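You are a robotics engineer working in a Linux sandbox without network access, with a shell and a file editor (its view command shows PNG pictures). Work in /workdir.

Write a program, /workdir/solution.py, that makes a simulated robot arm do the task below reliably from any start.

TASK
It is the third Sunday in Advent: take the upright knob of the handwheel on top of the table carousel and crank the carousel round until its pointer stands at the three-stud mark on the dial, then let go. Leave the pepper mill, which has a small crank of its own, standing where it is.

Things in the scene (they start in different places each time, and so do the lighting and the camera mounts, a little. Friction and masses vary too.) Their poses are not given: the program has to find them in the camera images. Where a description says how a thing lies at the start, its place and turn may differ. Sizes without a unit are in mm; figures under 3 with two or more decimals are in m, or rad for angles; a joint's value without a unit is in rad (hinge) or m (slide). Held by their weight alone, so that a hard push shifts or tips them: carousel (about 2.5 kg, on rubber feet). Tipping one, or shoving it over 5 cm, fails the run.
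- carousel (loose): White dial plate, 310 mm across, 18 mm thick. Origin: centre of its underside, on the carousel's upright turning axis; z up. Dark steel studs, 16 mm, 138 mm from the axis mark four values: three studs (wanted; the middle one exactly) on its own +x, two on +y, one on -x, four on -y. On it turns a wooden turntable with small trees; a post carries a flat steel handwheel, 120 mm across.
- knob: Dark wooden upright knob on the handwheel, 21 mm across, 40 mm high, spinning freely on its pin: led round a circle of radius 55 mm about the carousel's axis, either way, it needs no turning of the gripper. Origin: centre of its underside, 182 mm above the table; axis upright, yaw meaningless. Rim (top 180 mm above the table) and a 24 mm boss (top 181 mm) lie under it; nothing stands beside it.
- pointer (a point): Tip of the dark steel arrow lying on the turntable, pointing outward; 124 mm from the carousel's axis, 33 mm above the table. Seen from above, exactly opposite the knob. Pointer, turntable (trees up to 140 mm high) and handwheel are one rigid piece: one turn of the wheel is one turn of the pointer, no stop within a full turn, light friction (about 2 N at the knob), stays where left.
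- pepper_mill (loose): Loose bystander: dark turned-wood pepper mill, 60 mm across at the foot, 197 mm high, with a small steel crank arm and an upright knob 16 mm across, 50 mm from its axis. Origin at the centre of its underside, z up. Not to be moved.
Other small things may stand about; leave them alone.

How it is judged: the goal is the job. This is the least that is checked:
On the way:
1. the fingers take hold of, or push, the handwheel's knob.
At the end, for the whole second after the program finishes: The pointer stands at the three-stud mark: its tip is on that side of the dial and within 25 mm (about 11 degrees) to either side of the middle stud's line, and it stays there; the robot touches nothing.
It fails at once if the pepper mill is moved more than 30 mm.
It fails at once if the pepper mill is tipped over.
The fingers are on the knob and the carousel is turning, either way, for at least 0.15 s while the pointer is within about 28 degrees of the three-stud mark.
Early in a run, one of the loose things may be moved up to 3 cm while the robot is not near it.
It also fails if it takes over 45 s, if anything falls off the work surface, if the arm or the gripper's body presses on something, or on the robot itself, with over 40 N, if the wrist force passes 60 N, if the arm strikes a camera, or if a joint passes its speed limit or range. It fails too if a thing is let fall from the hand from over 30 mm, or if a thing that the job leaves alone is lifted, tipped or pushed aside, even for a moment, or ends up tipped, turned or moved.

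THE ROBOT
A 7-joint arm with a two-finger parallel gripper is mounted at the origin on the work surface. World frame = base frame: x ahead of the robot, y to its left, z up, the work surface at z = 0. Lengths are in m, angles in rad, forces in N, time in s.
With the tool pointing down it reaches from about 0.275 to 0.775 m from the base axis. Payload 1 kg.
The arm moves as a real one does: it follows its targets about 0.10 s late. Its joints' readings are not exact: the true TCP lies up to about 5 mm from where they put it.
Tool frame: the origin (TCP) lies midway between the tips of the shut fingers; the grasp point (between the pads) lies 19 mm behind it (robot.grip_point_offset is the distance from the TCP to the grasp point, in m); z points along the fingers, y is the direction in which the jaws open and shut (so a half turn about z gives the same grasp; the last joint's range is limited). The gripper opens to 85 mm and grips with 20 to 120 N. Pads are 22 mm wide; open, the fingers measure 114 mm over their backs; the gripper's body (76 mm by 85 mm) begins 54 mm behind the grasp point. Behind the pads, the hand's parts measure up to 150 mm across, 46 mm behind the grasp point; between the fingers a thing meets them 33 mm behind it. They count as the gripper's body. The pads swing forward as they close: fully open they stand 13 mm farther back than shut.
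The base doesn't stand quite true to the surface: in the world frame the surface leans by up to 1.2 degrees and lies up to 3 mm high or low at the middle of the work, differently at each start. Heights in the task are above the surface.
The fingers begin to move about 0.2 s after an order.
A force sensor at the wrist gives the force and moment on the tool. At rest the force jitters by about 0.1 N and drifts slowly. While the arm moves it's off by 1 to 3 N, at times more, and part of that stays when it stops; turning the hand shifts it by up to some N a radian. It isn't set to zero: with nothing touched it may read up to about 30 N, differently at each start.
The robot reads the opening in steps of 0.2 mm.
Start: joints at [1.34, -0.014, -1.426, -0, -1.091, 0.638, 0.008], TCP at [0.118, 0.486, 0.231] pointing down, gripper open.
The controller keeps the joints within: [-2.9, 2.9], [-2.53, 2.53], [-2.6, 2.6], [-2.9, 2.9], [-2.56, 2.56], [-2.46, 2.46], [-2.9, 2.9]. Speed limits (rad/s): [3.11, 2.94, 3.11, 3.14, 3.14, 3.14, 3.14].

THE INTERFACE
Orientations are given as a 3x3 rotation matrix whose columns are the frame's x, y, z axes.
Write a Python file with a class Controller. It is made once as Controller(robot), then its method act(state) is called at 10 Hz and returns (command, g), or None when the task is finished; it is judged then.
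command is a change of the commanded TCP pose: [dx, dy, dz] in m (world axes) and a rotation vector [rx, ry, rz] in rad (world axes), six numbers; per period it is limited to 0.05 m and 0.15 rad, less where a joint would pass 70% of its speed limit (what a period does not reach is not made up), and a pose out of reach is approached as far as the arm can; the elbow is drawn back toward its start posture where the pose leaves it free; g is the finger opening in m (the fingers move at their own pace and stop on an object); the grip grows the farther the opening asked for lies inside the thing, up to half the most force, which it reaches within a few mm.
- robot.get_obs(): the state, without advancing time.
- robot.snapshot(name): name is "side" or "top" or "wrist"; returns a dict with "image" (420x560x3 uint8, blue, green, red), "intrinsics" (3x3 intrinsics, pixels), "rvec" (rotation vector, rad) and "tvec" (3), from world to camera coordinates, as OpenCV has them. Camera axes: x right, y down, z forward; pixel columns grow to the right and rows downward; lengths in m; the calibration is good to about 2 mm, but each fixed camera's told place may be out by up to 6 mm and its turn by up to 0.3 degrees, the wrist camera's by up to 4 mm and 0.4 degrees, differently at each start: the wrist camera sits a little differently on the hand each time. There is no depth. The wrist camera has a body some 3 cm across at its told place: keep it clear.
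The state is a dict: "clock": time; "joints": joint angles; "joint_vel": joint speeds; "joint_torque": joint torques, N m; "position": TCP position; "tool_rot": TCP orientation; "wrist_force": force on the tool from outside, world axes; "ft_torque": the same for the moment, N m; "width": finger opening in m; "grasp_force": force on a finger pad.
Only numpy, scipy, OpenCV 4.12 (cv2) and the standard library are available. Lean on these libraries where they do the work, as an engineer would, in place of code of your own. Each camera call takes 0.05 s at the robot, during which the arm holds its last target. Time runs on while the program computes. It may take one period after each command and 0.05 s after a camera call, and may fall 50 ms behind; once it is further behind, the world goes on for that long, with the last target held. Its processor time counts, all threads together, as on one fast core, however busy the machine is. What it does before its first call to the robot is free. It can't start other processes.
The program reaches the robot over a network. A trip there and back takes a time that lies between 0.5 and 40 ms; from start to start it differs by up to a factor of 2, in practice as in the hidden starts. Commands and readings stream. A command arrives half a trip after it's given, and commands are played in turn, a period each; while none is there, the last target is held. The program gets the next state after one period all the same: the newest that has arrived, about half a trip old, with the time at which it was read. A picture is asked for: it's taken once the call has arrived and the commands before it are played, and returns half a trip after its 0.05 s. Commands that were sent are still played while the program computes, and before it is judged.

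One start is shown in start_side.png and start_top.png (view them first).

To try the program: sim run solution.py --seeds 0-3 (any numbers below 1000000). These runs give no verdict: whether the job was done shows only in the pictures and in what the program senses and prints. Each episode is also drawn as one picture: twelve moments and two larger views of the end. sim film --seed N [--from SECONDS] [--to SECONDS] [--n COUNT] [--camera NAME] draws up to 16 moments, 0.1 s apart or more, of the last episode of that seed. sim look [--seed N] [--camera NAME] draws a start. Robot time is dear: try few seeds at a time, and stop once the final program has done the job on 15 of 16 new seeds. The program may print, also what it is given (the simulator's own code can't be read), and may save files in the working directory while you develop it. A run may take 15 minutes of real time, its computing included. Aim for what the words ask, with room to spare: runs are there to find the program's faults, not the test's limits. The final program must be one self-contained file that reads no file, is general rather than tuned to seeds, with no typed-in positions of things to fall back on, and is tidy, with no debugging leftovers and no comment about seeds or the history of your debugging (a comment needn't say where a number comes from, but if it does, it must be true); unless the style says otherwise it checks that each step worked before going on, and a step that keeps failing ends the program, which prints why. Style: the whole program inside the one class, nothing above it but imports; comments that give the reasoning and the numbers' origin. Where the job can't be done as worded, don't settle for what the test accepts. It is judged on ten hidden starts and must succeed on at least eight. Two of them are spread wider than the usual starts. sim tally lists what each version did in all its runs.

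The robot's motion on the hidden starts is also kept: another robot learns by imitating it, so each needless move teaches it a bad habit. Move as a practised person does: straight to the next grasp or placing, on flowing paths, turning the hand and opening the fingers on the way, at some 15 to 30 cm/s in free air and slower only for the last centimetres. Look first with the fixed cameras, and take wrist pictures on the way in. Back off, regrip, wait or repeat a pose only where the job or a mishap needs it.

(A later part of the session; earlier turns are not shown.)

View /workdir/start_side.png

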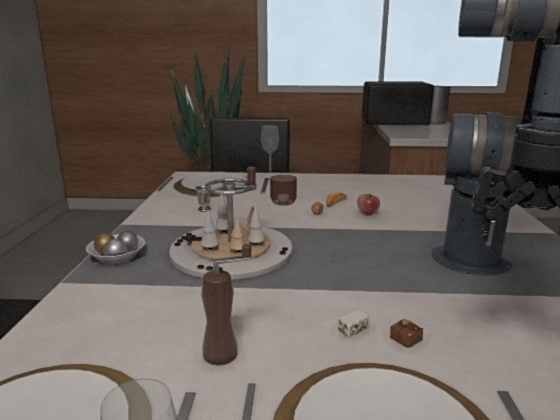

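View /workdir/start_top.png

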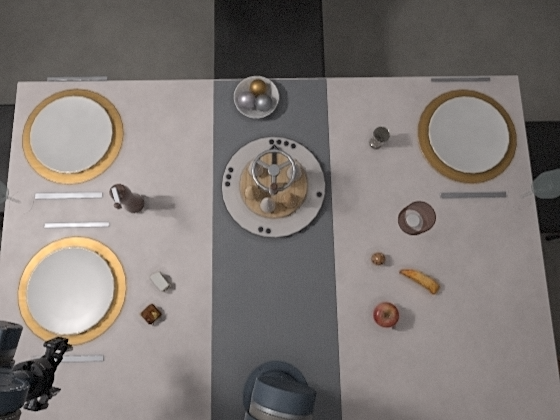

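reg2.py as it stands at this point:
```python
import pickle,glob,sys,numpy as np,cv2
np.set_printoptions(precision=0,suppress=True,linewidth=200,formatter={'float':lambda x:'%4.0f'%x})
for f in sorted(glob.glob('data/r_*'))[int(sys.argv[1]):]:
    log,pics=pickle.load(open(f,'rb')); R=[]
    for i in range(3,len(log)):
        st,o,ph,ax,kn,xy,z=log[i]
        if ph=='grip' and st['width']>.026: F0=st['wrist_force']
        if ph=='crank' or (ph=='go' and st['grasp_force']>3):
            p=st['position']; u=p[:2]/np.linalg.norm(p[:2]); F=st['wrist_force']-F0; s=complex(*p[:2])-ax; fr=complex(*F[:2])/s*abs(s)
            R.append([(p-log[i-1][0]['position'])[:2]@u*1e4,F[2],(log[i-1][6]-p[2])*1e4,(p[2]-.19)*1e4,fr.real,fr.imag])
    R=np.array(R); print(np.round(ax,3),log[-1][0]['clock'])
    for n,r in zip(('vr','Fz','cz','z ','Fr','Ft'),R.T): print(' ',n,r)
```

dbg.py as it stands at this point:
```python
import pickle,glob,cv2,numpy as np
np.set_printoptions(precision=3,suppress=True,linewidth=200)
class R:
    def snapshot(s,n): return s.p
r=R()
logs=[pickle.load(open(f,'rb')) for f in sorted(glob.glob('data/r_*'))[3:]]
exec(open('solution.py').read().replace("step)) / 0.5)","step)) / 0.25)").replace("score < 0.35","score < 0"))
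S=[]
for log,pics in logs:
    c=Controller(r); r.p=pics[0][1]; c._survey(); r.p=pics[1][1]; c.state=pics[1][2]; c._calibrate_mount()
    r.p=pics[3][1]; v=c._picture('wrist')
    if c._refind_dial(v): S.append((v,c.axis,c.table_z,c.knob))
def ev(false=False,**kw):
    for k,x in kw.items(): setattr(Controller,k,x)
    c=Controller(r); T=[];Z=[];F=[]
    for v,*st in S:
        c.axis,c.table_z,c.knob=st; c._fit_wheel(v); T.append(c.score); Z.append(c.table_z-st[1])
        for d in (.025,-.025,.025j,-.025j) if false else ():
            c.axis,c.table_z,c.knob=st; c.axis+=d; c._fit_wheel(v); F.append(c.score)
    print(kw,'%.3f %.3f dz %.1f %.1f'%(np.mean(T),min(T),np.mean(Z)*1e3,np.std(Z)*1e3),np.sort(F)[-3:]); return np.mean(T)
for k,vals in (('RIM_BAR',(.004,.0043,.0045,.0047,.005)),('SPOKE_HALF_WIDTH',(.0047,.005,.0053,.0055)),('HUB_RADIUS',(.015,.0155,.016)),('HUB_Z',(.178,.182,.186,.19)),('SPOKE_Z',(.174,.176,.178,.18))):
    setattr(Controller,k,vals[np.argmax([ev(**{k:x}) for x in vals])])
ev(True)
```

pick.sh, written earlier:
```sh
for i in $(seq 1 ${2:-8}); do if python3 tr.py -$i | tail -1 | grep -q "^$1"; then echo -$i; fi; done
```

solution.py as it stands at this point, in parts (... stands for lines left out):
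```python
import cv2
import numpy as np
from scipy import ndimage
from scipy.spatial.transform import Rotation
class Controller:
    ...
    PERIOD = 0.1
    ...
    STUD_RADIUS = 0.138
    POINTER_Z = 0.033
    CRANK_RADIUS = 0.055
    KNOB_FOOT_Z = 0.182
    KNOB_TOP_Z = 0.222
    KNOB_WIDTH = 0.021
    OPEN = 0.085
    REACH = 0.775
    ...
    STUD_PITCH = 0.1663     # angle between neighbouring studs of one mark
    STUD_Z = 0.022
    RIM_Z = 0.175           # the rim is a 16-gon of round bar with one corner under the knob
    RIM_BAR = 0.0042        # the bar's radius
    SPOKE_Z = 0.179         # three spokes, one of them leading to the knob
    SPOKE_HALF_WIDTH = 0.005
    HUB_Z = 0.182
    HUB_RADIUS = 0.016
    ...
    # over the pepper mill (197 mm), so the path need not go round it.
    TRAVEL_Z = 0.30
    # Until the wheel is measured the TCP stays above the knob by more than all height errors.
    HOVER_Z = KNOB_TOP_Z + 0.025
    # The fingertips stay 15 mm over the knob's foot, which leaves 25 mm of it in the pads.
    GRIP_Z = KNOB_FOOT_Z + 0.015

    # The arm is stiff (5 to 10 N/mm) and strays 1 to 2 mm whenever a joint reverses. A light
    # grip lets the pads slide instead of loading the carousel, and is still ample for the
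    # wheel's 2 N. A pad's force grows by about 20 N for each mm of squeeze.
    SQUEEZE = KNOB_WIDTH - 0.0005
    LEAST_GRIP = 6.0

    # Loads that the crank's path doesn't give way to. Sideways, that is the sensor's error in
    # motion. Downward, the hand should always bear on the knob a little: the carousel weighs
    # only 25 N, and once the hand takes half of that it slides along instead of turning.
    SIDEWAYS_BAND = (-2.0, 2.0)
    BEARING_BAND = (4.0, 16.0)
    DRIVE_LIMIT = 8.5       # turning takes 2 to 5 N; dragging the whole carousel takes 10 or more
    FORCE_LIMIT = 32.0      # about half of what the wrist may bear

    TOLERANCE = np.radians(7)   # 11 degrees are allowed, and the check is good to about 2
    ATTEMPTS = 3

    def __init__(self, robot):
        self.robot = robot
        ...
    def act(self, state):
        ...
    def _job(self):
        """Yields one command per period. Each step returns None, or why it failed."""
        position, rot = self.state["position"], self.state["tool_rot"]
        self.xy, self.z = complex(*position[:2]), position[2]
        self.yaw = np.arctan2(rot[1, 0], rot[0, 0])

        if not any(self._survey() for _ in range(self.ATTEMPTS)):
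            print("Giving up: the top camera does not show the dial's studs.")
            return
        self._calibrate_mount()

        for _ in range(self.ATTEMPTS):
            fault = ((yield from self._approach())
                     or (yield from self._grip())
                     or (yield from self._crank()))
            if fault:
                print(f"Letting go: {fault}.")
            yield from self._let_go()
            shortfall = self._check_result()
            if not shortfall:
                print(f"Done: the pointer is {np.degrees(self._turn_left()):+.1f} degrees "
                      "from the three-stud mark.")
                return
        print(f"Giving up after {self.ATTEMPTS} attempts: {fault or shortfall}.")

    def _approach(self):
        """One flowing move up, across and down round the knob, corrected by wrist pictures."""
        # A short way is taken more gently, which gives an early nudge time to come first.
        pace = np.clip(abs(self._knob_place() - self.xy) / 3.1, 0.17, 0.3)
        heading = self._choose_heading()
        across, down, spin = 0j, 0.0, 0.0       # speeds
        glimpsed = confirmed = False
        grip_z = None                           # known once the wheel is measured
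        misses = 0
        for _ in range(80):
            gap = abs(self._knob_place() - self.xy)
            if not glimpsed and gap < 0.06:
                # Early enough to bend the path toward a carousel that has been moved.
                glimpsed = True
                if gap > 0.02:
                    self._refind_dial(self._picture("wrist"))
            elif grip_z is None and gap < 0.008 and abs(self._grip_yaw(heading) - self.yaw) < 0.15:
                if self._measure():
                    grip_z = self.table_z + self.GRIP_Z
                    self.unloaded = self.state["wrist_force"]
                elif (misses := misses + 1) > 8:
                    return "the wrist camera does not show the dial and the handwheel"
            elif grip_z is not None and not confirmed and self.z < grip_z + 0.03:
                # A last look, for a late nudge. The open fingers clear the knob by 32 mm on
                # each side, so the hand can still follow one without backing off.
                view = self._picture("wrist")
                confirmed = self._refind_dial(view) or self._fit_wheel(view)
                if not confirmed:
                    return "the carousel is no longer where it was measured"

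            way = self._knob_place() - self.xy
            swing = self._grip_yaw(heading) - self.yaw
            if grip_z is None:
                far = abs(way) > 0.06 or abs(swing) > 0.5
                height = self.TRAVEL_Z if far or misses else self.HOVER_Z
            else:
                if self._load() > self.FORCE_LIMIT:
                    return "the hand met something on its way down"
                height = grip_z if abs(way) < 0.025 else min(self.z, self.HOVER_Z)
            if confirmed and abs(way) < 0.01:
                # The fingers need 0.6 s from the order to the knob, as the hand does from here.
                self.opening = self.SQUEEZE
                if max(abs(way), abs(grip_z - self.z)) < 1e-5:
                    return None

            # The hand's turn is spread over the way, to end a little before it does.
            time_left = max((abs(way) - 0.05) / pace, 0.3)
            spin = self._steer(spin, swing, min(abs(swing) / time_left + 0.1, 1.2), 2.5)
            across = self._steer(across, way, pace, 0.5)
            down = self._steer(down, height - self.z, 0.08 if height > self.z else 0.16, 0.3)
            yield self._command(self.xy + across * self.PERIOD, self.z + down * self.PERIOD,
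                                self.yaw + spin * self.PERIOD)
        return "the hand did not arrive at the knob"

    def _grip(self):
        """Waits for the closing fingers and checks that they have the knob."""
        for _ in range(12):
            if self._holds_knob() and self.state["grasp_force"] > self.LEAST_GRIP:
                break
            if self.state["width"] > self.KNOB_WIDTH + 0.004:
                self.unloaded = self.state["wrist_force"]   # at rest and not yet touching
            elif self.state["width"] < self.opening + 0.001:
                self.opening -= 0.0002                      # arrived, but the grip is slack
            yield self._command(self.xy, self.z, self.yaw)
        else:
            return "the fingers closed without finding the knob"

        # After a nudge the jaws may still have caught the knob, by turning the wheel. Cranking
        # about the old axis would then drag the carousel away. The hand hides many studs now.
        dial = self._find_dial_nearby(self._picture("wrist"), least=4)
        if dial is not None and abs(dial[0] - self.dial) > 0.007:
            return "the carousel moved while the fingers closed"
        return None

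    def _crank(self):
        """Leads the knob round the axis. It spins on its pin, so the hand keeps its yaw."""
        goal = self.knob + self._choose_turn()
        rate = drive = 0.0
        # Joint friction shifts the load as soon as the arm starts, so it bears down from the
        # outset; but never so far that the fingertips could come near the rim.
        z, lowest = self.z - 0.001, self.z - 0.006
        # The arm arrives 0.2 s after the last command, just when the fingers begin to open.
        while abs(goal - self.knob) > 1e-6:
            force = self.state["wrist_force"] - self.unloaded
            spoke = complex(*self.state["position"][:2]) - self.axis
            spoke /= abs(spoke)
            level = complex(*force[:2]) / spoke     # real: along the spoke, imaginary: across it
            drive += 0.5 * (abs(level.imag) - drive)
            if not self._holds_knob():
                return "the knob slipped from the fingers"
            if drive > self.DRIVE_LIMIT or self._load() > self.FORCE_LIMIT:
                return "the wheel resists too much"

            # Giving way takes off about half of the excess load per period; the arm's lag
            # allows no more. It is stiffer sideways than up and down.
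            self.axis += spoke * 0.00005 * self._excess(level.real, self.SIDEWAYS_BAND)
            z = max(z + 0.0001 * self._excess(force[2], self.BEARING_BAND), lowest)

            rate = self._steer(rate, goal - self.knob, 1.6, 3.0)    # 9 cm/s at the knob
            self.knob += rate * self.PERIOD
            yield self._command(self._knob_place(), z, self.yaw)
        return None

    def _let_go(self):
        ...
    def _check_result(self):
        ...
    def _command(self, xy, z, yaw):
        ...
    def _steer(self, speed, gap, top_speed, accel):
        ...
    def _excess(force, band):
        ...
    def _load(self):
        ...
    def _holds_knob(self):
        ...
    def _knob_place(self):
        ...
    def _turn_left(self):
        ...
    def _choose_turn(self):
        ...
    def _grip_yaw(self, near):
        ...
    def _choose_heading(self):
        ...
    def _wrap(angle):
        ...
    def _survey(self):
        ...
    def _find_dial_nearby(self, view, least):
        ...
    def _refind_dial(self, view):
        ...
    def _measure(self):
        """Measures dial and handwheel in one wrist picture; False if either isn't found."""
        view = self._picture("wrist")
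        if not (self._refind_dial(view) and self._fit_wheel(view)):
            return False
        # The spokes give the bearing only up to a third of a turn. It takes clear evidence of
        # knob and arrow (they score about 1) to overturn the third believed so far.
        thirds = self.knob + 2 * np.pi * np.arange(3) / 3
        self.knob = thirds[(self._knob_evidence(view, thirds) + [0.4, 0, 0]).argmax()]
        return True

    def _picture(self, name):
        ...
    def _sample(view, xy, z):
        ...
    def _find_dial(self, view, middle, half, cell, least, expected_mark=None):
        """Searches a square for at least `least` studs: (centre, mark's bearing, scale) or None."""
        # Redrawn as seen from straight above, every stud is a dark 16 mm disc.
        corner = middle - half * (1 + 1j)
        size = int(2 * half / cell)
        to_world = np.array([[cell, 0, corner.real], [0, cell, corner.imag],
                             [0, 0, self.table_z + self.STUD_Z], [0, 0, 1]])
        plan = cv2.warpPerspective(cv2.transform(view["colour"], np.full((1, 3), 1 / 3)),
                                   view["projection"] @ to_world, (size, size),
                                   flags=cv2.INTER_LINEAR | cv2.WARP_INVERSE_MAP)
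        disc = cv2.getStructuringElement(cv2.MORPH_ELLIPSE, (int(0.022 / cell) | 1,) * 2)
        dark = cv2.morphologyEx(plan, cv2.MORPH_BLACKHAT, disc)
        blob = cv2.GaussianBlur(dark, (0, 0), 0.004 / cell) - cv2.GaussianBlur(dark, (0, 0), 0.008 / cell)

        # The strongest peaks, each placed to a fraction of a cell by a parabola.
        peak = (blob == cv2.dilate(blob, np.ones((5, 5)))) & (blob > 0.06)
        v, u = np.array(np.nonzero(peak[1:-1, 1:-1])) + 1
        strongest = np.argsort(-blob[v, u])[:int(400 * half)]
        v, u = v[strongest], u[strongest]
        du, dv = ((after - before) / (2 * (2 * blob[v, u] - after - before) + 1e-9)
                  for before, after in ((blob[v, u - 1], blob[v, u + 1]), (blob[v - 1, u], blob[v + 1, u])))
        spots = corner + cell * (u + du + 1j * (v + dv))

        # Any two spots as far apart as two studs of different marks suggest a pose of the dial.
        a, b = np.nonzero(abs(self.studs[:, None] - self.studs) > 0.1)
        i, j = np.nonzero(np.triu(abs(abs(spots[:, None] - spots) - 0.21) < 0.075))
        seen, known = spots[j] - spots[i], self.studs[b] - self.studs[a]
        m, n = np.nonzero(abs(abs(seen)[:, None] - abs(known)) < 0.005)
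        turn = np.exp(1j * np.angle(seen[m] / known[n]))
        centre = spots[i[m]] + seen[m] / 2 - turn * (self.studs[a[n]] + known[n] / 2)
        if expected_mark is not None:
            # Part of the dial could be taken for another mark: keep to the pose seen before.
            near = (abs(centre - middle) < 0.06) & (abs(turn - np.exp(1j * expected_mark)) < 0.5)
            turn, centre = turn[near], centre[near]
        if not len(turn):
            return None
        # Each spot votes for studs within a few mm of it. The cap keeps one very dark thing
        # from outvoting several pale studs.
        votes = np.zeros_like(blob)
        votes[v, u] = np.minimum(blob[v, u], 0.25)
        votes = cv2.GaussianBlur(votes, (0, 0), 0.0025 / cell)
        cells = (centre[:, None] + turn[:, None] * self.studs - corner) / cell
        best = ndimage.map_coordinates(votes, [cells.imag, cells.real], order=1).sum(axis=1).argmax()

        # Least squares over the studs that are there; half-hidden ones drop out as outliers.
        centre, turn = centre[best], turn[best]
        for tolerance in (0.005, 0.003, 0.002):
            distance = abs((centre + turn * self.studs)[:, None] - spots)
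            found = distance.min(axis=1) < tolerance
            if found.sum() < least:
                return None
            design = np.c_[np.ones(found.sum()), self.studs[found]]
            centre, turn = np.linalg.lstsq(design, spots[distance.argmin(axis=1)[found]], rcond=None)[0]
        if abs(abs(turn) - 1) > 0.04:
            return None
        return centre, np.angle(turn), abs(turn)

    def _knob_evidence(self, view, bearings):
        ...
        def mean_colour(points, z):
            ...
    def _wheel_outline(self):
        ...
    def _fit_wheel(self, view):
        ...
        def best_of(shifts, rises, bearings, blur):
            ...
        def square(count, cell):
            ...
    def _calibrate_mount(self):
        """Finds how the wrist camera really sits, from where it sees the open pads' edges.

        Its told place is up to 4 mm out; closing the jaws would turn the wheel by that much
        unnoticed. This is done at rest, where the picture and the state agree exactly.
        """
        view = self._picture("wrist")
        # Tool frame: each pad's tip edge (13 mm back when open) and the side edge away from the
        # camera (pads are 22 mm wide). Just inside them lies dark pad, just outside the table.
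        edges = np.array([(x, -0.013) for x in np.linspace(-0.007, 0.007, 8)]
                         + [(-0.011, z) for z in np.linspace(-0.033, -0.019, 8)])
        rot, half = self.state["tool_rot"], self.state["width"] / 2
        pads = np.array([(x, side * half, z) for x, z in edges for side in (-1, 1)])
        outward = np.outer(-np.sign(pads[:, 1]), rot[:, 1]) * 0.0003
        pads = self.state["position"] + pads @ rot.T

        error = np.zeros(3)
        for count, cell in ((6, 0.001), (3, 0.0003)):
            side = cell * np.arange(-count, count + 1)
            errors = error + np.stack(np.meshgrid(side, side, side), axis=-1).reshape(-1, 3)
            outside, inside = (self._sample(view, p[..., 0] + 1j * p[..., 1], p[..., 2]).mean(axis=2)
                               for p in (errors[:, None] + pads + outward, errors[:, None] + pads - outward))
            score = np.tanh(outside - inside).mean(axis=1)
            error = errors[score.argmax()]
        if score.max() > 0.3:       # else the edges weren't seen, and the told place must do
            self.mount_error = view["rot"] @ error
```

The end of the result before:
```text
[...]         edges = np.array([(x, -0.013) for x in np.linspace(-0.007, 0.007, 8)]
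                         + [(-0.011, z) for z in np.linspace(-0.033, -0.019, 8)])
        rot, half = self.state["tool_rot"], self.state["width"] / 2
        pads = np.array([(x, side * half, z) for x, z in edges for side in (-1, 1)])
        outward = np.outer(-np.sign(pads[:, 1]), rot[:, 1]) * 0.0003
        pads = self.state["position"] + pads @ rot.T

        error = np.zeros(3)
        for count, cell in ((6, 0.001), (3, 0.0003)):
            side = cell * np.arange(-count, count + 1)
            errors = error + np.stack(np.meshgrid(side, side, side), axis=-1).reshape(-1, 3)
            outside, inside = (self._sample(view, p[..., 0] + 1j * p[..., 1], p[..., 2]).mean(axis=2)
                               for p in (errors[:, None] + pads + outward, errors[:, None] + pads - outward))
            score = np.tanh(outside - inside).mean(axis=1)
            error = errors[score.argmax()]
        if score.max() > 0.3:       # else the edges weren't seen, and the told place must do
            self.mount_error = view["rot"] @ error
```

```bash
cd /workdir; python3 - <<'E'
s=open('solution.py').read()
def rep(a,b):
    global s
    assert s.count(a)==1,a
    s=s.replace(a,b)
def block(a,b,new):
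    global s
    s=s[:s.index(a)]+new+s[s.index(b):]
block("        for _ in range(self.ATTEMPTS):\n            fault","    def _approach",'''        for attempt in range(self.ATTEMPTS):
            fault = (yield from self._approach()) or (yield from self._grip())
            # Nudges come early in a run, so only the first grip has to be checked for one.
            if not fault and attempt == 0:
                fault = self._check_unmoved()
            stood_at = self.dial
            fault = fault or (yield from self._crank())
            if fault:
                print(f"Letting go: {fault}.")
            yield from self._let_go()
            shortfall = self._check_result()
            if not shortfall:
                print(f"Done: the pointer is {abs(np.degrees(self._turn_left())):.1f} degrees from "
                      f"the mark, the carousel {1000 * abs(self.dial - stood_at):.0f} mm from where it stood.")
                return
        print(f"Giving up after {self.ATTEMPTS} attempts: {fault or shortfall}.")

''')
rep('''self.LEAST_GRIP:
                break''','''self.LEAST_GRIP:
                return None''')
block("        else:\n            return \"the fingers closed","    def _crank",'''        return "the fingers closed without finding the knob"

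    def _check_unmoved(self):
        """After a nudge the jaws may still have caught the knob, by turning the wheel.

        Cranking about the old axis would then drag the carousel away. The hand hides many
        studs now, so only a dial clearly seen elsewhere counts; DRIVE_LIMIT guards the rest.
        """
        dial = self._find_dial_nearby(self._picture("wrist"), least=4)
        if dial is not None and abs(dial[0] - self.dial) > 0.007:
            return "the carousel moved while the fingers closed"
        return None

''')
rep("The arm is stiff (5 to 10 N/mm)","The arm is stiff (3 to 10 N/mm)")
rep("FORCE_LIMIT = 32.0      # about half of what the wrist may bear","FORCE_LIMIT = 32.0      # about half of the 60 N that the wrist may bear")
rep("        # Tool frame: each pad's","        # Tool frame: each pad's")
open('solution.py','w').write(s)
E
sim run solution.py --seeds 100-107
```

```text
seed 100: ran (8.86 s)
  peaks (forces smoothed over 0.04 s; joint_speed as a share of its limit): {'wrist_N': 19.58, 'joint_speed': 0.17}
  printed:
    Done: the pointer is 0.9 degrees from the mark, the carousel 1 mm from where it stood.
seed 101: ran (12.92 s)
  peaks (forces smoothed over 0.04 s; joint_speed as a share of its limit): {'wrist_N': 18.45, 'joint_speed': 0.36}
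  printed:
    Done: the pointer is 3.1 degrees from the mark, the carousel 1 mm from where it stood.
seed 102: ran (9.37 s)
  peaks (forces smoothed over 0.04 s; joint_speed as a share of its limit): {'wrist_N': 20.51, 'joint_speed': 0.17}
  printed:
    Done: the pointer is 2.7 degrees from the mark, the carousel 2 mm from where it stood.
seed 103: ran (9.07 s)
  peaks (forces smoothed over 0.04 s; joint_speed as a share of its limit): {'wrist_N': 21.71, 'joint_speed': 0.18}
  printed:
    Done: the pointer is 0.6 degrees from the mark, the carousel 1 mm from where it stood.
seed 104: ran (9.46 s)
  peaks (forces smoothed over 0.04 s; joint_speed as a share of its limit): {'wrist_N': 14.63, 'joint_speed': 0.17}
  printed:
    Done: the pointer is 1.5 degrees from the mark, the carousel 1 mm from where it stood.
seed 105: ran (9.47 s)
  peaks (forces smoothed over 0.04 s; joint_speed as a share of its limit): {'wrist_N': 11.81, 'joint_speed': 0.18}
  printed:
    Done: the pointer is 2.3 degrees from the mark, the carousel 1 mm from where it stood.
seed 106: ran (8.96 s)
  peaks (forces smoothed over 0.04 s; joint_speed as a share of its limit): {'wrist_N': 20.5, 'joint_speed': 0.22}
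  printed:
    Done: the pointer is 2.1 degrees from the mark, the carousel 0 mm from where it stood.
seed 107: ran (9.67 s)
  peaks (forces smoothed over 0.04 s; joint_speed as a share of its limit): {'wrist_N': 16.43, 'joint_speed': 0.19}
  printed:
    Done: the pointer is 2.7 degrees from the mark, the carousel 1 mm from where it stood.
seed 100 drawn, picture: /workdir/pics/film_70_100.png
seed 101 drawn, picture: /workdir/pics/film_70_101.png
seed 102 drawn, picture: /workdir/pics/film_70_102.png
seed 103 drawn, picture: /workdir/pics/film_70_103.png
seed 104 drawn, picture: /workdir/pics/film_70_104.png
seed 105 drawn, picture: /workdir/pics/film_70_105.png
seed 106 drawn, picture: /workdir/pics/film_70_106.png
seed 107 drawn, picture: /workdir/pics/film_70_107.png
8 run
```

View /workdir/pics/film_70_101.png

View /workdir/pics/film_70_107.png

```bash
cd /workdir; cat solution.py wrap.txt > dev.py; sim run dev.py --seeds 101; python3 reg2.py -1;  python3 -c "
import pickle,glob,cv2,numpy as np
log,pics=pickle.load(open(sorted(glob.glob('data/r_*'))[-1],'rb'))
cv2.imwrite('z.png',np.hstack([p[1]['image'] for p in pics[4:7]]))"
```

View /workdir/z.png

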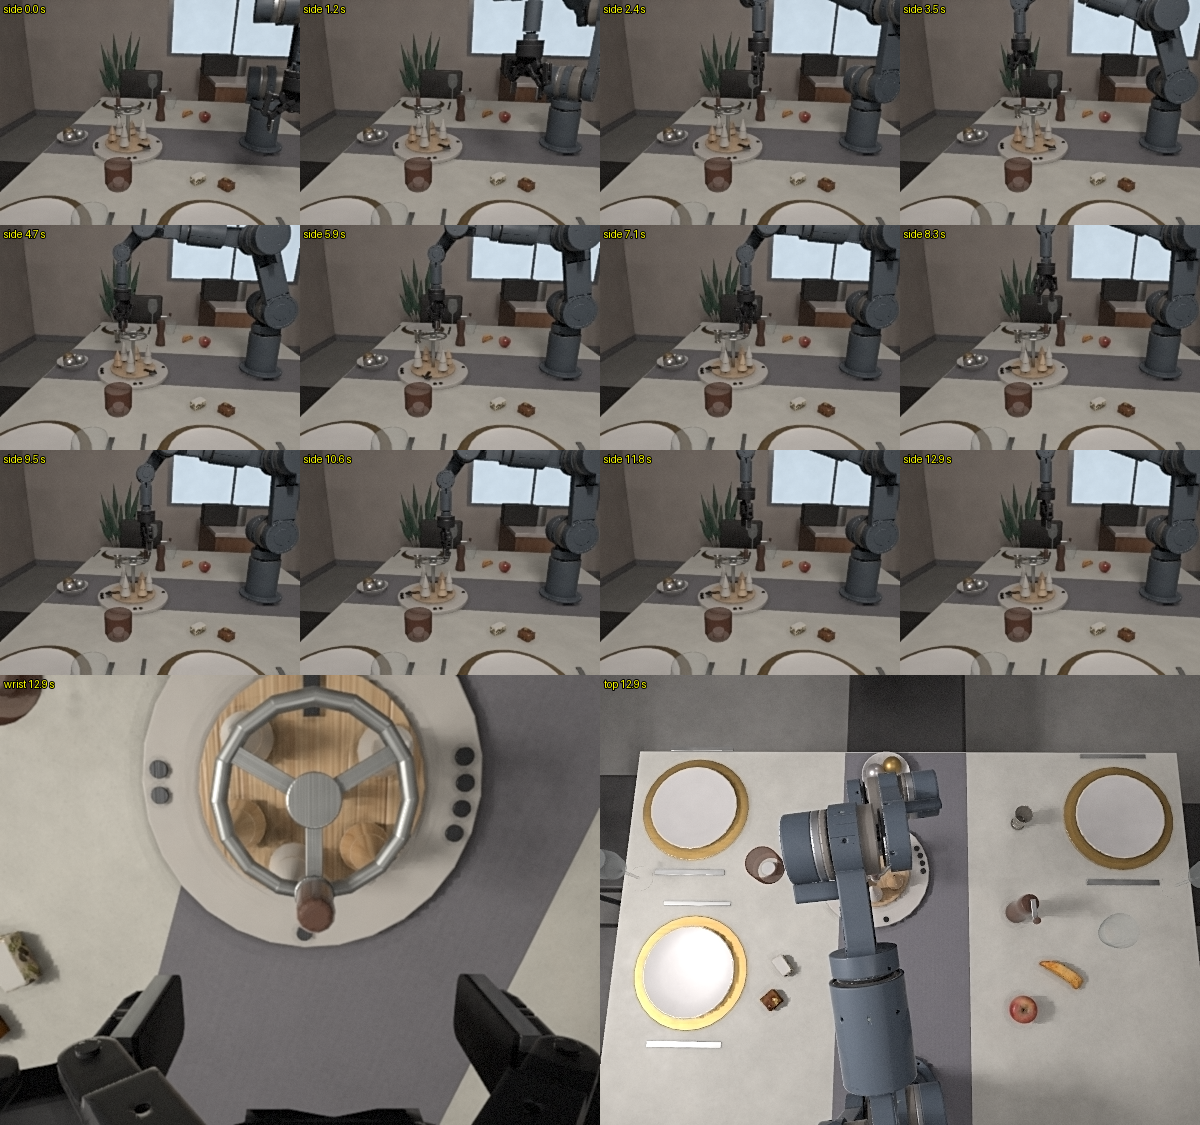

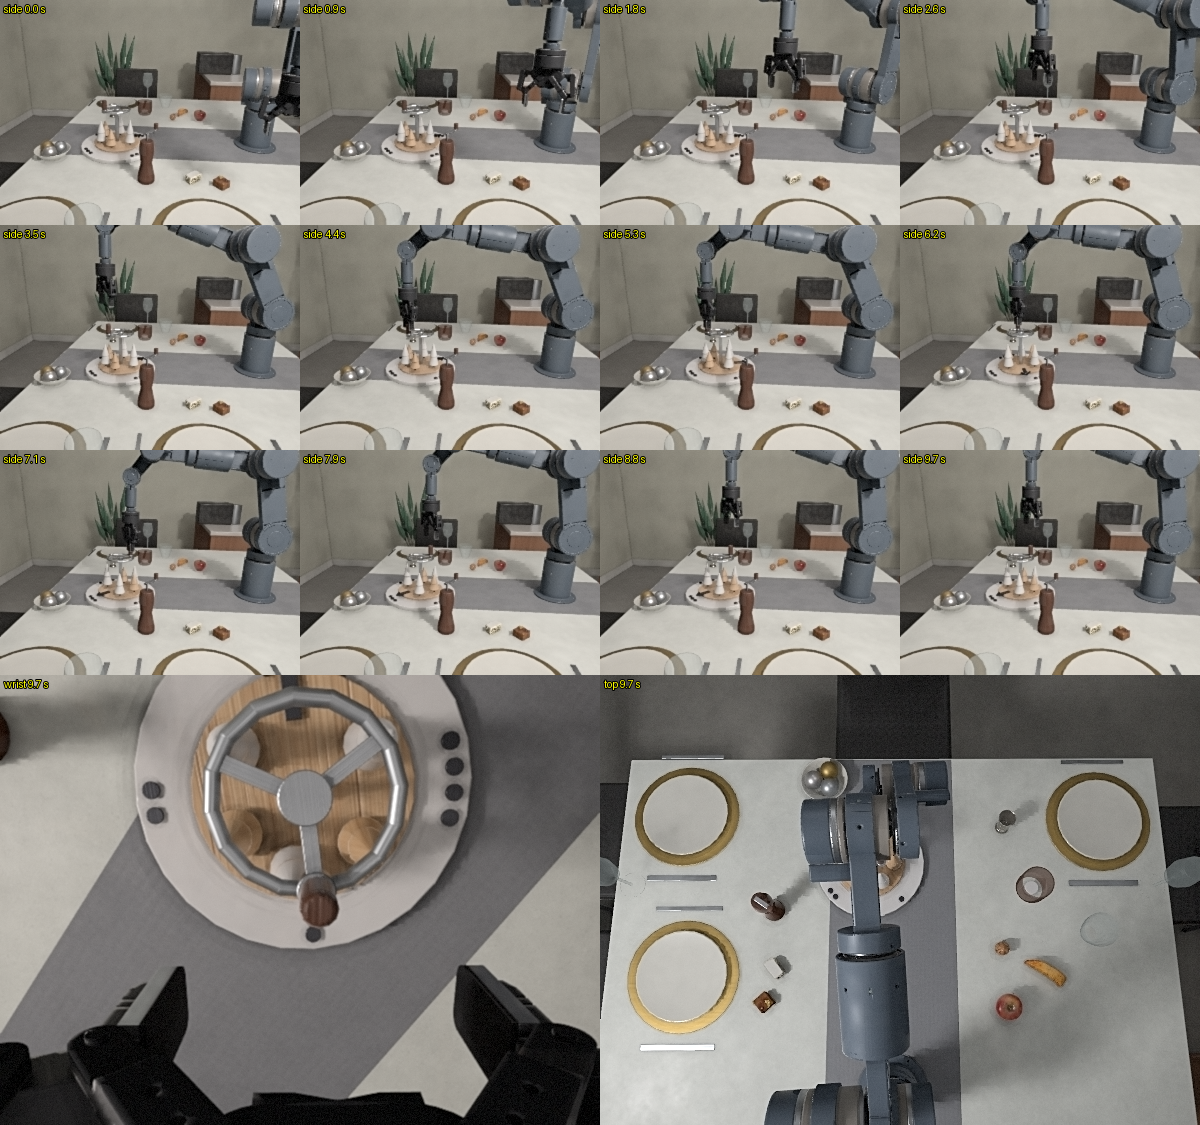

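```text
seed 101: ran (12.92 s)
  peaks (forces smoothed over 0.04 s; joint_speed as a share of its limit): {'wrist_N': 18.45, 'joint_speed': 0.36}
  printed:
         top ev 1.44 / 0.53
    t0.00 z0.231 top True (603.6,83.1) z 0.0 mark 15.8 knob 329.0
    t3.20 z0.302  dial True (577.9,88.8) z -0.9 mark 16.5 knob 329.7
    t3.36 z0.301  dial True (578.1,89.2) z -2.4 mark 16.2 knob 329.3
    t3.36 z0.301 wheel True (575.1,90.9) z -1.2 mark 16.2 knob 330.0
         thirds [ 1.03  0.02 -0.07]
    t4.01 z0.238  dial True (575.4,91.0) z -3.2 mark 16.1 knob 329.9
    t4.76 gripped: shift 0.8
    t7.91 z0.303  dial False (575.4,88.4) z -3.2 mark 16.1 knob 196.1
    t7.91 z0.303  dial False (575.4,88.4) z -3.2 mark 16.1 knob 196.1
    t7.91 z0.303  dial False (575.4,88.4) z -3.2 mark 16.1 knob 196.1
    t8.87 z0.293  dial True (575.5,85.8) z -8.0 mark 16.4 knob 196.4
    t8.87 z0.293 wheel True (574.7,91.0) z -6.0 mark 16.4 knob 198.9
         thirds [0.63 0.12 0.02]
    t9.42 z0.224  dial True (575.3,89.4) z -9.0 mark 16.4 knob 198.9
    t11.57 z0.299  dial True (574.9,90.7) z -6.5 mark 16.4 knob 196.4
    t11.57 z0.299 wheel True (574.8,90.5) z -4.9 mark 16.4 knob 199.5
         thirds [ 0.81  0.05 -0.1 ]
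    Done: the pointer is 3.1 degrees from the mark, the carousel 1 mm from where it stood.
    crank: turn -132 rad -3.3..12.6 tan -1.8..3.4 z 2.7..18.3 gave 1.5 -5.0 grip 9 w 20.7
seed 101 drawn, picture: /workdir/pics/film_71_101.png
1 run
(0.575+0.09j) 11.5667
  vr [   5   -0    1   -3  -26  -43  -60  -73  -88  -93  -96  -90  -81  -84  -76  -64  -48  -30  -16   -9   -3   -0    1    0    0    0    0]
  Fz [  12   12   17   18   15   13   11    8   10   10    9    9    7    8    6    6    6    5    5    6    5    5    3    3   11   12   12]
  cz [ -23  -33  -26  -10   -6   -5   -5   -4   -3   -1    2    4    6    7   10   12   14   15   16   16   17   16   -8  -19  -19  -19  -19]
  z  [  81   81   74   59   58   57   56   56   54   52   50   47   46   44   42   40   38   37   36   35   35   35   18   18   17   16   16]
  Fr [  -4   -4   -2   -2   -0    3    8   12   12   11   11   -2    2    5    6    4    5    5    5    4    4    5    0    1    3    3    3]
  Ft [  -2   -1   -2    2    2    3    3    2    2    3    3    2    2    1    2    1    3    2    2    1    1    2   -0   -1   -1   -1   -2]
```

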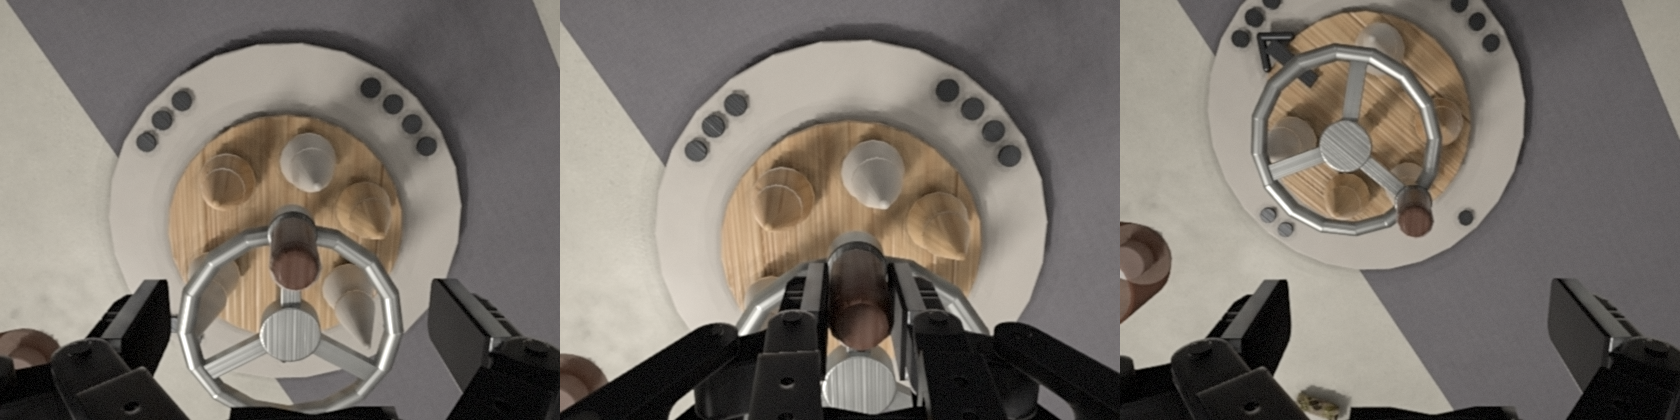

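```bash
cd /workdir; cp solution.py old.py; python3 - <<'E'
s=open('solution.py').read()
def rep(a,b):
    global s
    assert s.count(a)==1,a
    s=s.replace(a,b)
rep("        # Redrawn as seen from straight above, every stud is a dark 16 mm disc.\n","        # Redrawn as seen from straight above, every stud is a dark 16 mm disc. What lies beyond\n        # the picture is drawn as light as the dial, so that studs near its edge stand out too.\n")
rep("flags=cv2.INTER_LINEAR | cv2.WARP_INVERSE_MAP)","flags=cv2.INTER_LINEAR | cv2.WARP_INVERSE_MAP, borderValue=np.log(150))")
rep('''"""Measures dial and handwheel in one wrist picture; False if either isn't found."""''','''"""Measures dial and handwheel in one wrist picture; False if the wheel isn't found."""''')
rep('''        if not (self._refind_dial(view) and self._fit_wheel(view)):
''','''        # Glare or the hand may hide too many studs. The wheel is then found only if it is within
        # 9 mm of its last place, and in that case the dial's last pose holds as well.
        self._refind_dial(view)
        if not self._fit_wheel(view):
''')
rep("does not show the dial and the handwheel","does not show the handwheel")
open('solution.py','w').write(s)
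E
cat > dbg.py <<'E'
import pickle,glob,cv2,numpy as np,old,solution
class R:
    def snapshot(s,n): return s.p
r=R()
logs=[pickle.load(open(f,'rb')) for f in sorted(glob.glob('data/r_*'))[3:]]
n=0;ok=[0,0];dd=[]
for log,pics in logs:
    cs=[old.Controller(r),solution.Controller(r)]
    for c in cs: r.p=pics[0][1]; assert c._survey(); r.p=pics[1][1]; c.state=pics[1][2]; c._calibrate_mount()
    for p in pics[2:9]:
        r.p=p[1]; res=[c._refind_dial(c._picture('wrist')) for c in cs]; n+=1; ok=np.add(ok,res)
        if all(res): dd.append(abs(cs[0].dial-cs[1].dial)*1e3)
        elif any(res): print(res,p[2]['clock'],p[2]['width'],np.round(cs[0].dial,4),np.round(cs[1].dial,4))
print(n,ok,np.sort(dd)[-8:])
c=solution.Controller(r); c.axis,c.knob,c.table_z=.5754+.0884j,np.radians(196.1),-.003; c.mount_error=cs[1].mount_error; r.p=pics[6][1]; print(c._fit_wheel(c._picture('wrist')),np.degrees(c.knob))
E
python3 dbg.py
```

```text
118 [109 109] [0.32430628 0.35886656 0.36059995 0.43984735 0.52245894 0.53352623
 0.58413647 0.67787523]
True 198.7562253229215
```

```bash
cd /workdir; cat > dbg2.py <<'E'
import pickle,glob,cv2,numpy as np
src=open('solution.py').read().replace("        # Any two spots","        self.dbg=(plan,blob,u,v)\n        # Any two spots").replace("            if found.sum() < least:","            print(tolerance,found.sum(),(distance.min(axis=1)*1000).round(1),abs(turn),centre)\n            if found.sum() < least:")
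exec(src)
class R:
    def snapshot(s,n): return s.p
r=R()
log,pics=pickle.load(open(sorted(glob.glob('data/r_*'))[-1],'rb'))
c=Controller(r); r.p=pics[0][1]; c._survey(); r.p=pics[1][1]; c.state=pics[1][2]; c._calibrate_mount()
r.p=pics[4][1]; c._refind_dial(c._picture('wrist')); print(); r.p=pics[6][1]; print(c._refind_dial(c._picture('wrist')))
plan,blob,u,v=c.dbg
im=cv2.cvtColor(cv2.resize(np.exp(plan).clip(0,255).astype('u1'),None,fx=4,fy=4),cv2.COLOR_GRAY2BGR)
for x,y in zip(u,v): cv2.circle(im,(int(x*4+2),int(y*4+2)),3,(0,0,255),-1); cv2.putText(im,'%d'%(blob[y,x]*100),(int(x*4+6),int(y*4)),0,.4,(0,255,255))
cv2.imwrite('z.png',im)
E
python3 dbg2.py
```

View /workdir/z.png

```text
0.005 10 [0.6 0.6 0.5 0.4 0.8 0.9 0.8 0.6 0.9 0.7] 0.9999999999999999 (0.6033241243090132+0.0829196854539256j)
0.003 10 [0.6 0.5 0.4 0.3 0.9 1.  0.4 0.2 0.5 0.4] 0.9982603479356893 (0.6035770064452257+0.0831391579627642j)
0.002 10 [0.6 0.5 0.4 0.3 0.9 1.  0.4 0.2 0.5 0.4] 0.9982603479356893 (0.6035770064452257+0.0831391579627642j)
0.005 7 [ 1.1  0.6  0.7 21.3  8.7  7.3  2.2  0.4  0.4  0.6] 1.0 (0.5782256274279205+0.08912027702694472j)
0.003 7 [ 0.7  0.2  0.5 21.5  6.7  7.9  1.1  0.6  0.4  0.2] 0.9921260732514813 (0.5792060817253829+0.08872805342529388j)
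0.002 7 [ 0.7  0.2  0.5 21.5  6.7  7.9  1.1  0.6  0.4  0.2] 0.9921260732514813 (0.5792060817253829+0.08872805342529388j)

0.005 7 [ 3.3  1.1  0.8  5.9  5.5  0.7  0.8  0.6  1.9 23.8] 1.0 (0.5783236769346961+0.0898872465356042j)
0.003 7 [ 2.6  1.8  1.2  5.9  5.3  0.7  0.8  0.8  1.6 23.6] 0.999473836420424 (0.5777958452064459+0.08986346973403869j)
0.002 6 [ 2.6  1.8  1.2  5.9  5.3  0.7  0.8  0.8  1.6 23.6] 0.999473836420424 (0.5777958452064459+0.08986346973403869j)
True
```

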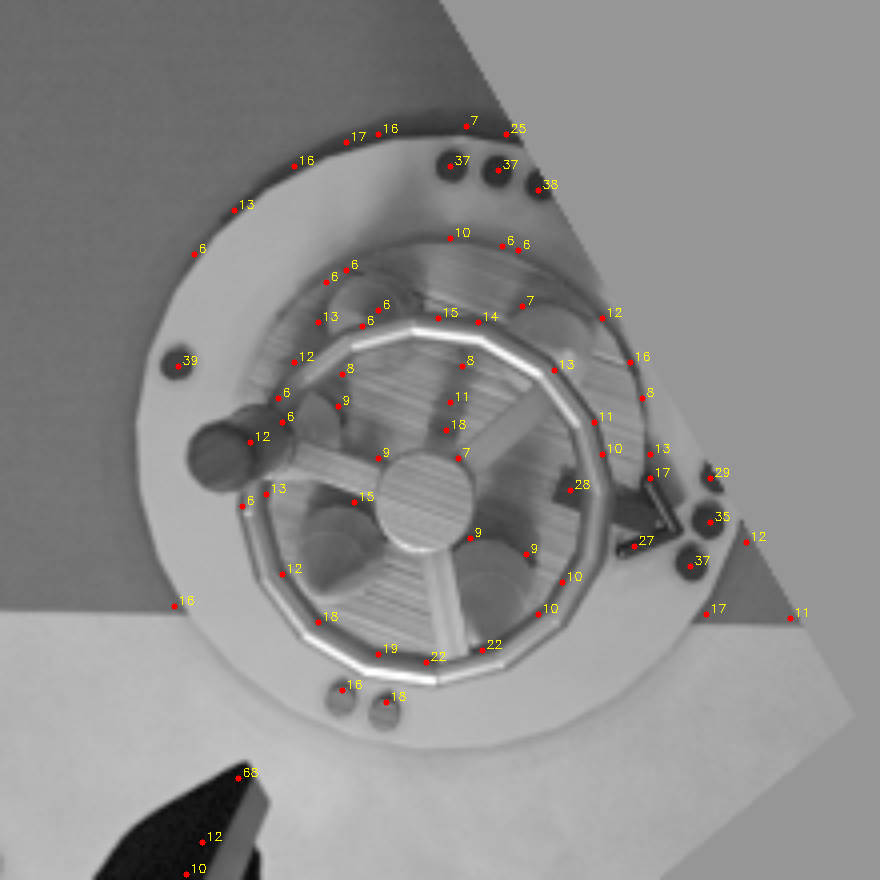

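```bash
cd /workdir; sim run solution.py --seeds 200-215 | grep -v "printed:"; sim tally | tail -3; awk 'length>105' solution.py
```

```text
seed 200: ran (9.57 s)
  peaks (forces smoothed over 0.04 s; joint_speed as a share of its limit): {'wrist_N': 24.23, 'joint_speed': 0.14}
    Done: the pointer is 0.2 degrees from the mark, the carousel 2 mm from where it stood.
seed 201: ran (9.56 s)
  peaks (forces smoothed over 0.04 s; joint_speed as a share of its limit): {'wrist_N': 12.57, 'joint_speed': 0.15}
    Done: the pointer is 0.9 degrees from the mark, the carousel 0 mm from where it stood.
seed 202: ran (9.26 s)
  peaks (forces smoothed over 0.04 s; joint_speed as a share of its limit): {'wrist_N': 18.13, 'joint_speed': 0.18}
    Done: the pointer is 3.2 degrees from the mark, the carousel 0 mm from where it stood.
seed 203: ran (9.47 s)
  peaks (forces smoothed over 0.04 s; joint_speed as a share of its limit): {'wrist_N': 10.29, 'joint_speed': 0.21}
    Done: the pointer is 0.0 degrees from the mark, the carousel 1 mm from where it stood.
seed 204: ran (8.66 s)
  peaks (forces smoothed over 0.04 s; joint_speed as a share of its limit): {'wrist_N': 19.4, 'joint_speed': 0.14}
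    Done: the pointer is 3.0 degrees from the mark, the carousel 1 mm from where it stood.
seed 205: ran (9.66 s)
  peaks (forces smoothed over 0.04 s; joint_speed as a share of its limit): {'wrist_N': 20.44, 'joint_speed': 0.22}
    Done: the pointer is 3.2 degrees from the mark, the carousel 0 mm from where it stood.
seed 206: ran (9.07 s)
  peaks (forces smoothed over 0.04 s; joint_speed as a share of its limit): {'wrist_N': 10.73, 'joint_speed': 0.2}
    Done: the pointer is 0.0 degrees from the mark, the carousel 1 mm from where it stood.
seed 207: ran (8.97 s)
  peaks (forces smoothed over 0.04 s; joint_speed as a share of its limit): {'wrist_N': 20.41, 'joint_speed': 0.15}
    Done: the pointer is 2.2 degrees from the mark, the carousel 0 mm from where it stood.
seed 208: ran (8.86 s)
  peaks (forces smoothed over 0.04 s; joint_speed as a share of its limit): {'wrist_N': 9.99, 'joint_speed': 0.19}
    Done: the pointer is 0.5 degrees from the mark, the carousel 1 mm from where it stood.
seed 209: ran (8.86 s)
  peaks (forces smoothed over 0.04 s; joint_speed as a share of its limit): {'wrist_N': 21.15, 'joint_speed': 0.19}
    Done: the pointer is 2.4 degrees from the mark, the carousel 0 mm from where it stood.
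seed 210: ran (8.66 s)
  peaks (forces smoothed over 0.04 s; joint_speed as a share of its limit): {'wrist_N': 18.29, 'joint_speed': 0.17}
    Done: the pointer is 2.1 degrees from the mark, the carousel 0 mm from where it stood.
seed 211: ran (9.46 s)
  peaks (forces smoothed over 0.04 s; joint_speed as a share of its limit): {'wrist_N': 21.72, 'joint_speed': 0.21}
    Done: the pointer is 3.2 degrees from the mark, the carousel 1 mm from where it stood.
seed 212: ran (8.96 s)
  peaks (forces smoothed over 0.04 s; joint_speed as a share of its limit): {'wrist_N': 9.5, 'joint_speed': 0.21}
    Done: the pointer is 2.0 degrees from the mark, the carousel 1 mm from where it stood.
seed 213: ran (9.76 s)
  peaks (forces smoothed over 0.04 s; joint_speed as a share of its limit): {'wrist_N': 9.74, 'joint_speed': 0.24}
    Done: the pointer is 0.2 degrees from the mark, the carousel 2 mm from where it stood.
seed 214: ran (9.67 s)
  peaks (forces smoothed over 0.04 s; joint_speed as a share of its limit): {'wrist_N': 18.49, 'joint_speed': 0.15}
    Done: the pointer is 0.3 degrees from the mark, the carousel 1 mm from where it stood.
seed 215: ran (9.66 s)
  peaks (forces smoothed over 0.04 s; joint_speed as a share of its limit): {'wrist_N': 20.24, 'joint_speed': 0.18}
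    Done: the pointer is 2.9 degrees from the mark, the carousel 1 mm from where it stood.
seed 200 drawn, picture: /workdir/pics/film_87_200.png
seed 201 drawn, picture: /workdir/pics/film_87_201.png
seed 202 drawn, picture: /workdir/pics/film_87_202.png
seed 203 drawn, picture: /workdir/pics/film_87_203.png
seed 204 drawn, picture: /workdir/pics/film_87_204.png
seed 205 drawn, picture: /workdir/pics/film_87_205.png
seed 206 drawn, picture: /workdir/pics/film_87_206.png
seed 207 drawn, picture: /workdir/pics/film_87_207.png
seed 208 drawn, picture: /workdir/pics/film_87_208.png
seed 209 drawn, picture: /workdir/pics/film_87_209.png
seed 210 drawn, picture: /workdir/pics/film_87_210.png
seed 211 drawn, picture: /workdir/pics/film_87_211.png
seed 212 drawn, picture: /workdir/pics/film_87_212.png
seed 213 drawn, picture: /workdir/pics/film_87_213.png
seed 214 drawn, picture: /workdir/pics/film_87_214.png
seed 215 drawn, picture: /workdir/pics/film_87_215.png
16 run
version 14, solution.py: 8 runs, on seeds 100-107; peak wrist force 22 N, highest fall 0 mm, largest shift of a thing to be left alone 0 mm
version 15, dev.py: 1 runs, on seeds 101; peak wrist force 18 N, highest fall 0 mm, largest shift of a thing to be left alone 0 mm
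version 16, solution.py as it stands: 16 runs, on seeds 200-215; peak wrist force 24 N, highest fall 0 mm, largest shift of a thing to be left alone 0 mm
                      f"the mark, the carousel {1000 * abs(self.dial - stood_at):.0f} mm from where it stood.")
                                   flags=cv2.INTER_LINEAR | cv2.WARP_INVERSE_MAP, borderValue=np.log(150))
        blob = cv2.GaussianBlur(dark, (0, 0), 0.004 / cell) - cv2.GaussianBlur(dark, (0, 0), 0.008 / cell)
                  for before, after in ((blob[v, u - 1], blob[v, u + 1]), (blob[v - 1, u], blob[v + 1, u])))
                               for p in (errors[:, None] + pads + outward, errors[:, None] + pads - outward))
```

```bash
cd /workdir; python3 -c "
import cv2,numpy as np
T=[cv2.resize(cv2.imread(f'pics/film_87_{s}.png')[675:,:600],None,fx=.75,fy=.75,interpolation=cv2.INTER_AREA) for s in range(200,216)]
cv2.imwrite('z.png',np.vstack([np.hstack(T[i*4:i*4+4]) for i in range(4)]))"; mkdir -p dev_files; mv probe*.py pv*.py dbg*.py dev.py off.py old.py reg*.py tr.py load.py pick.sh wrap.txt exp.txt m_*.png z2.png data dev_files/; rm -rf __pycache__; ls
```

View /workdir/z.png

```text
dev_files
pics
solution.py
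start_side.png
start_top.png
z.png
```

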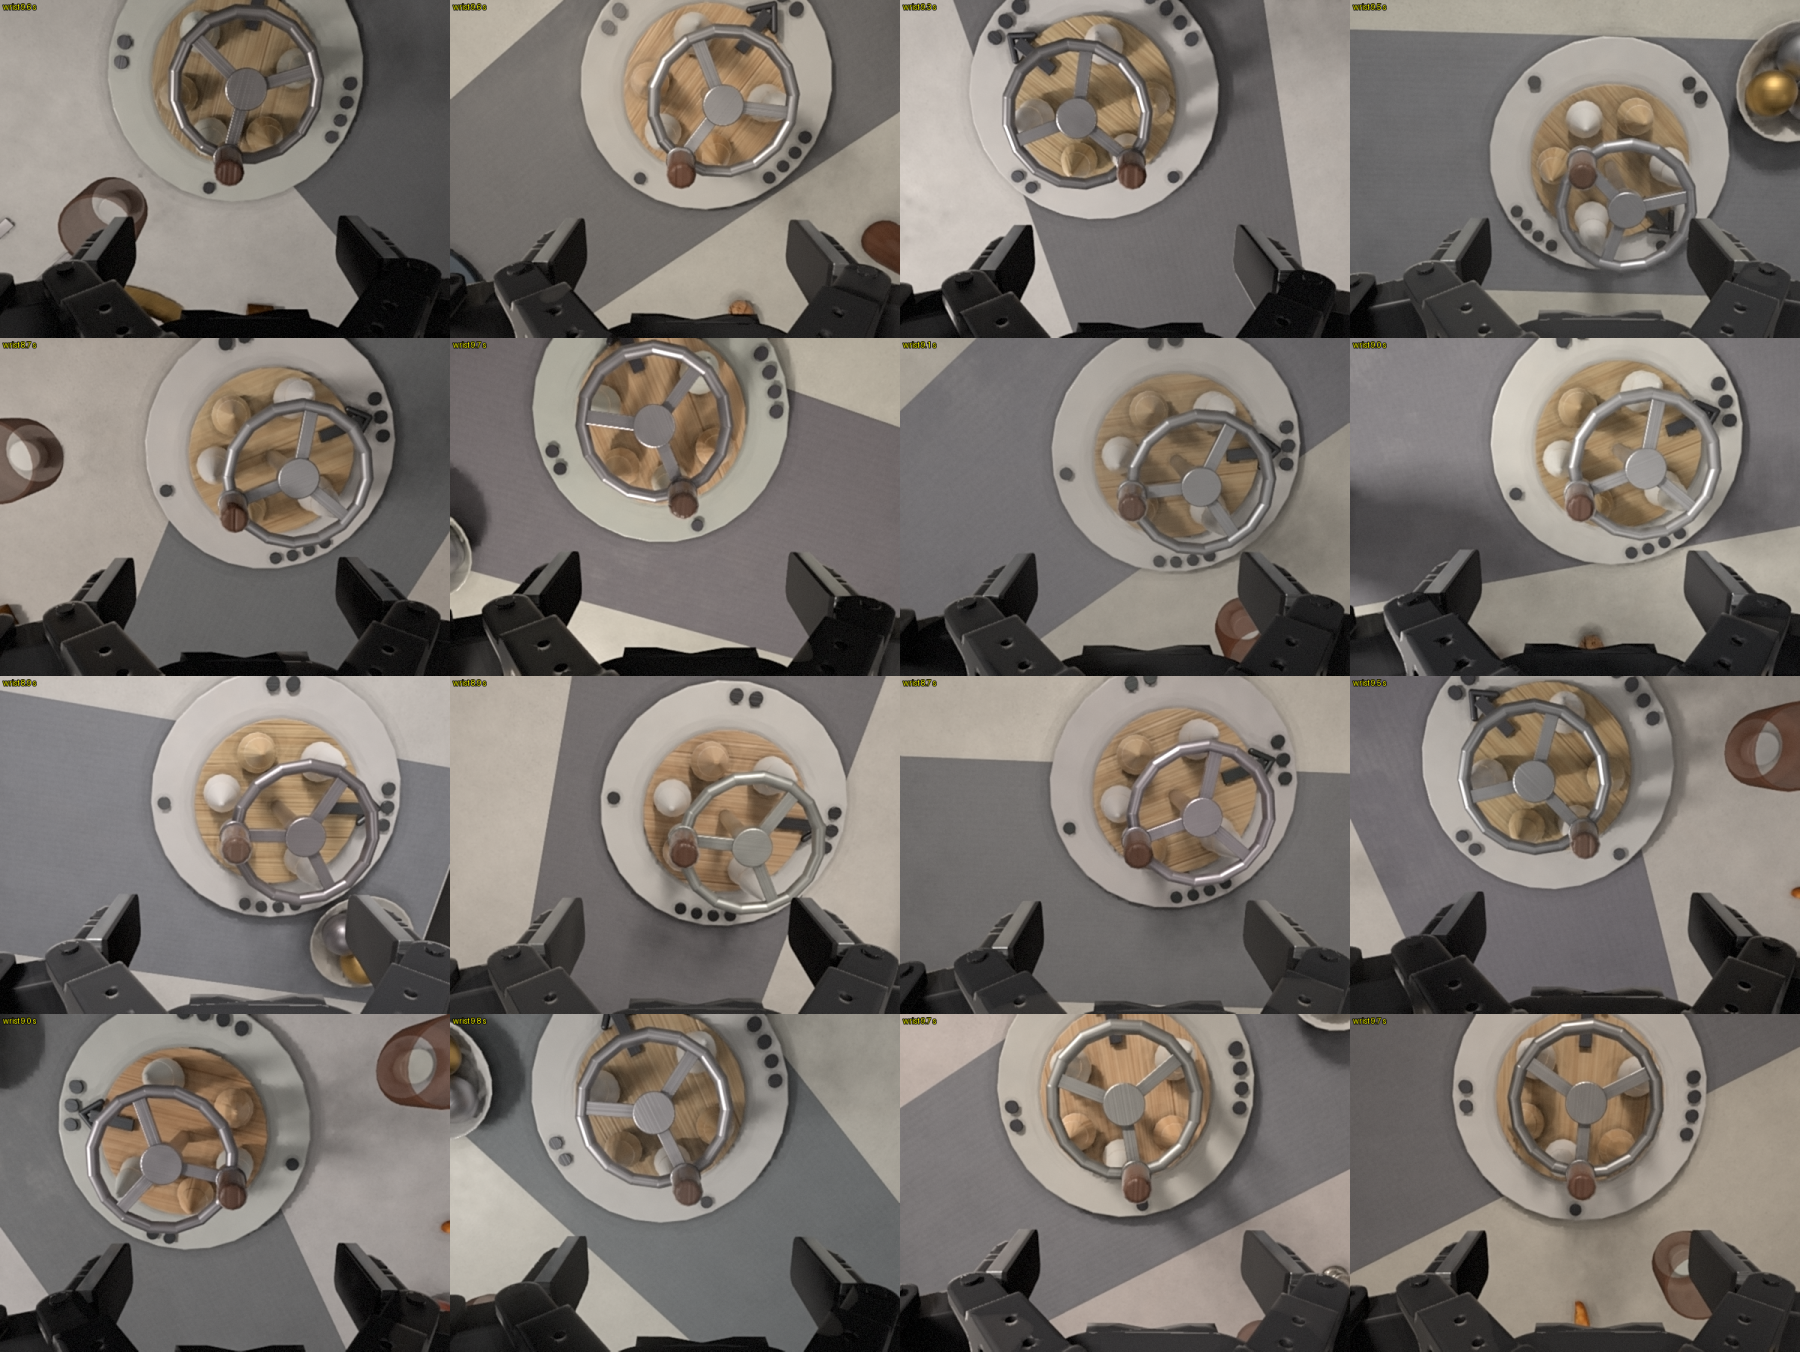

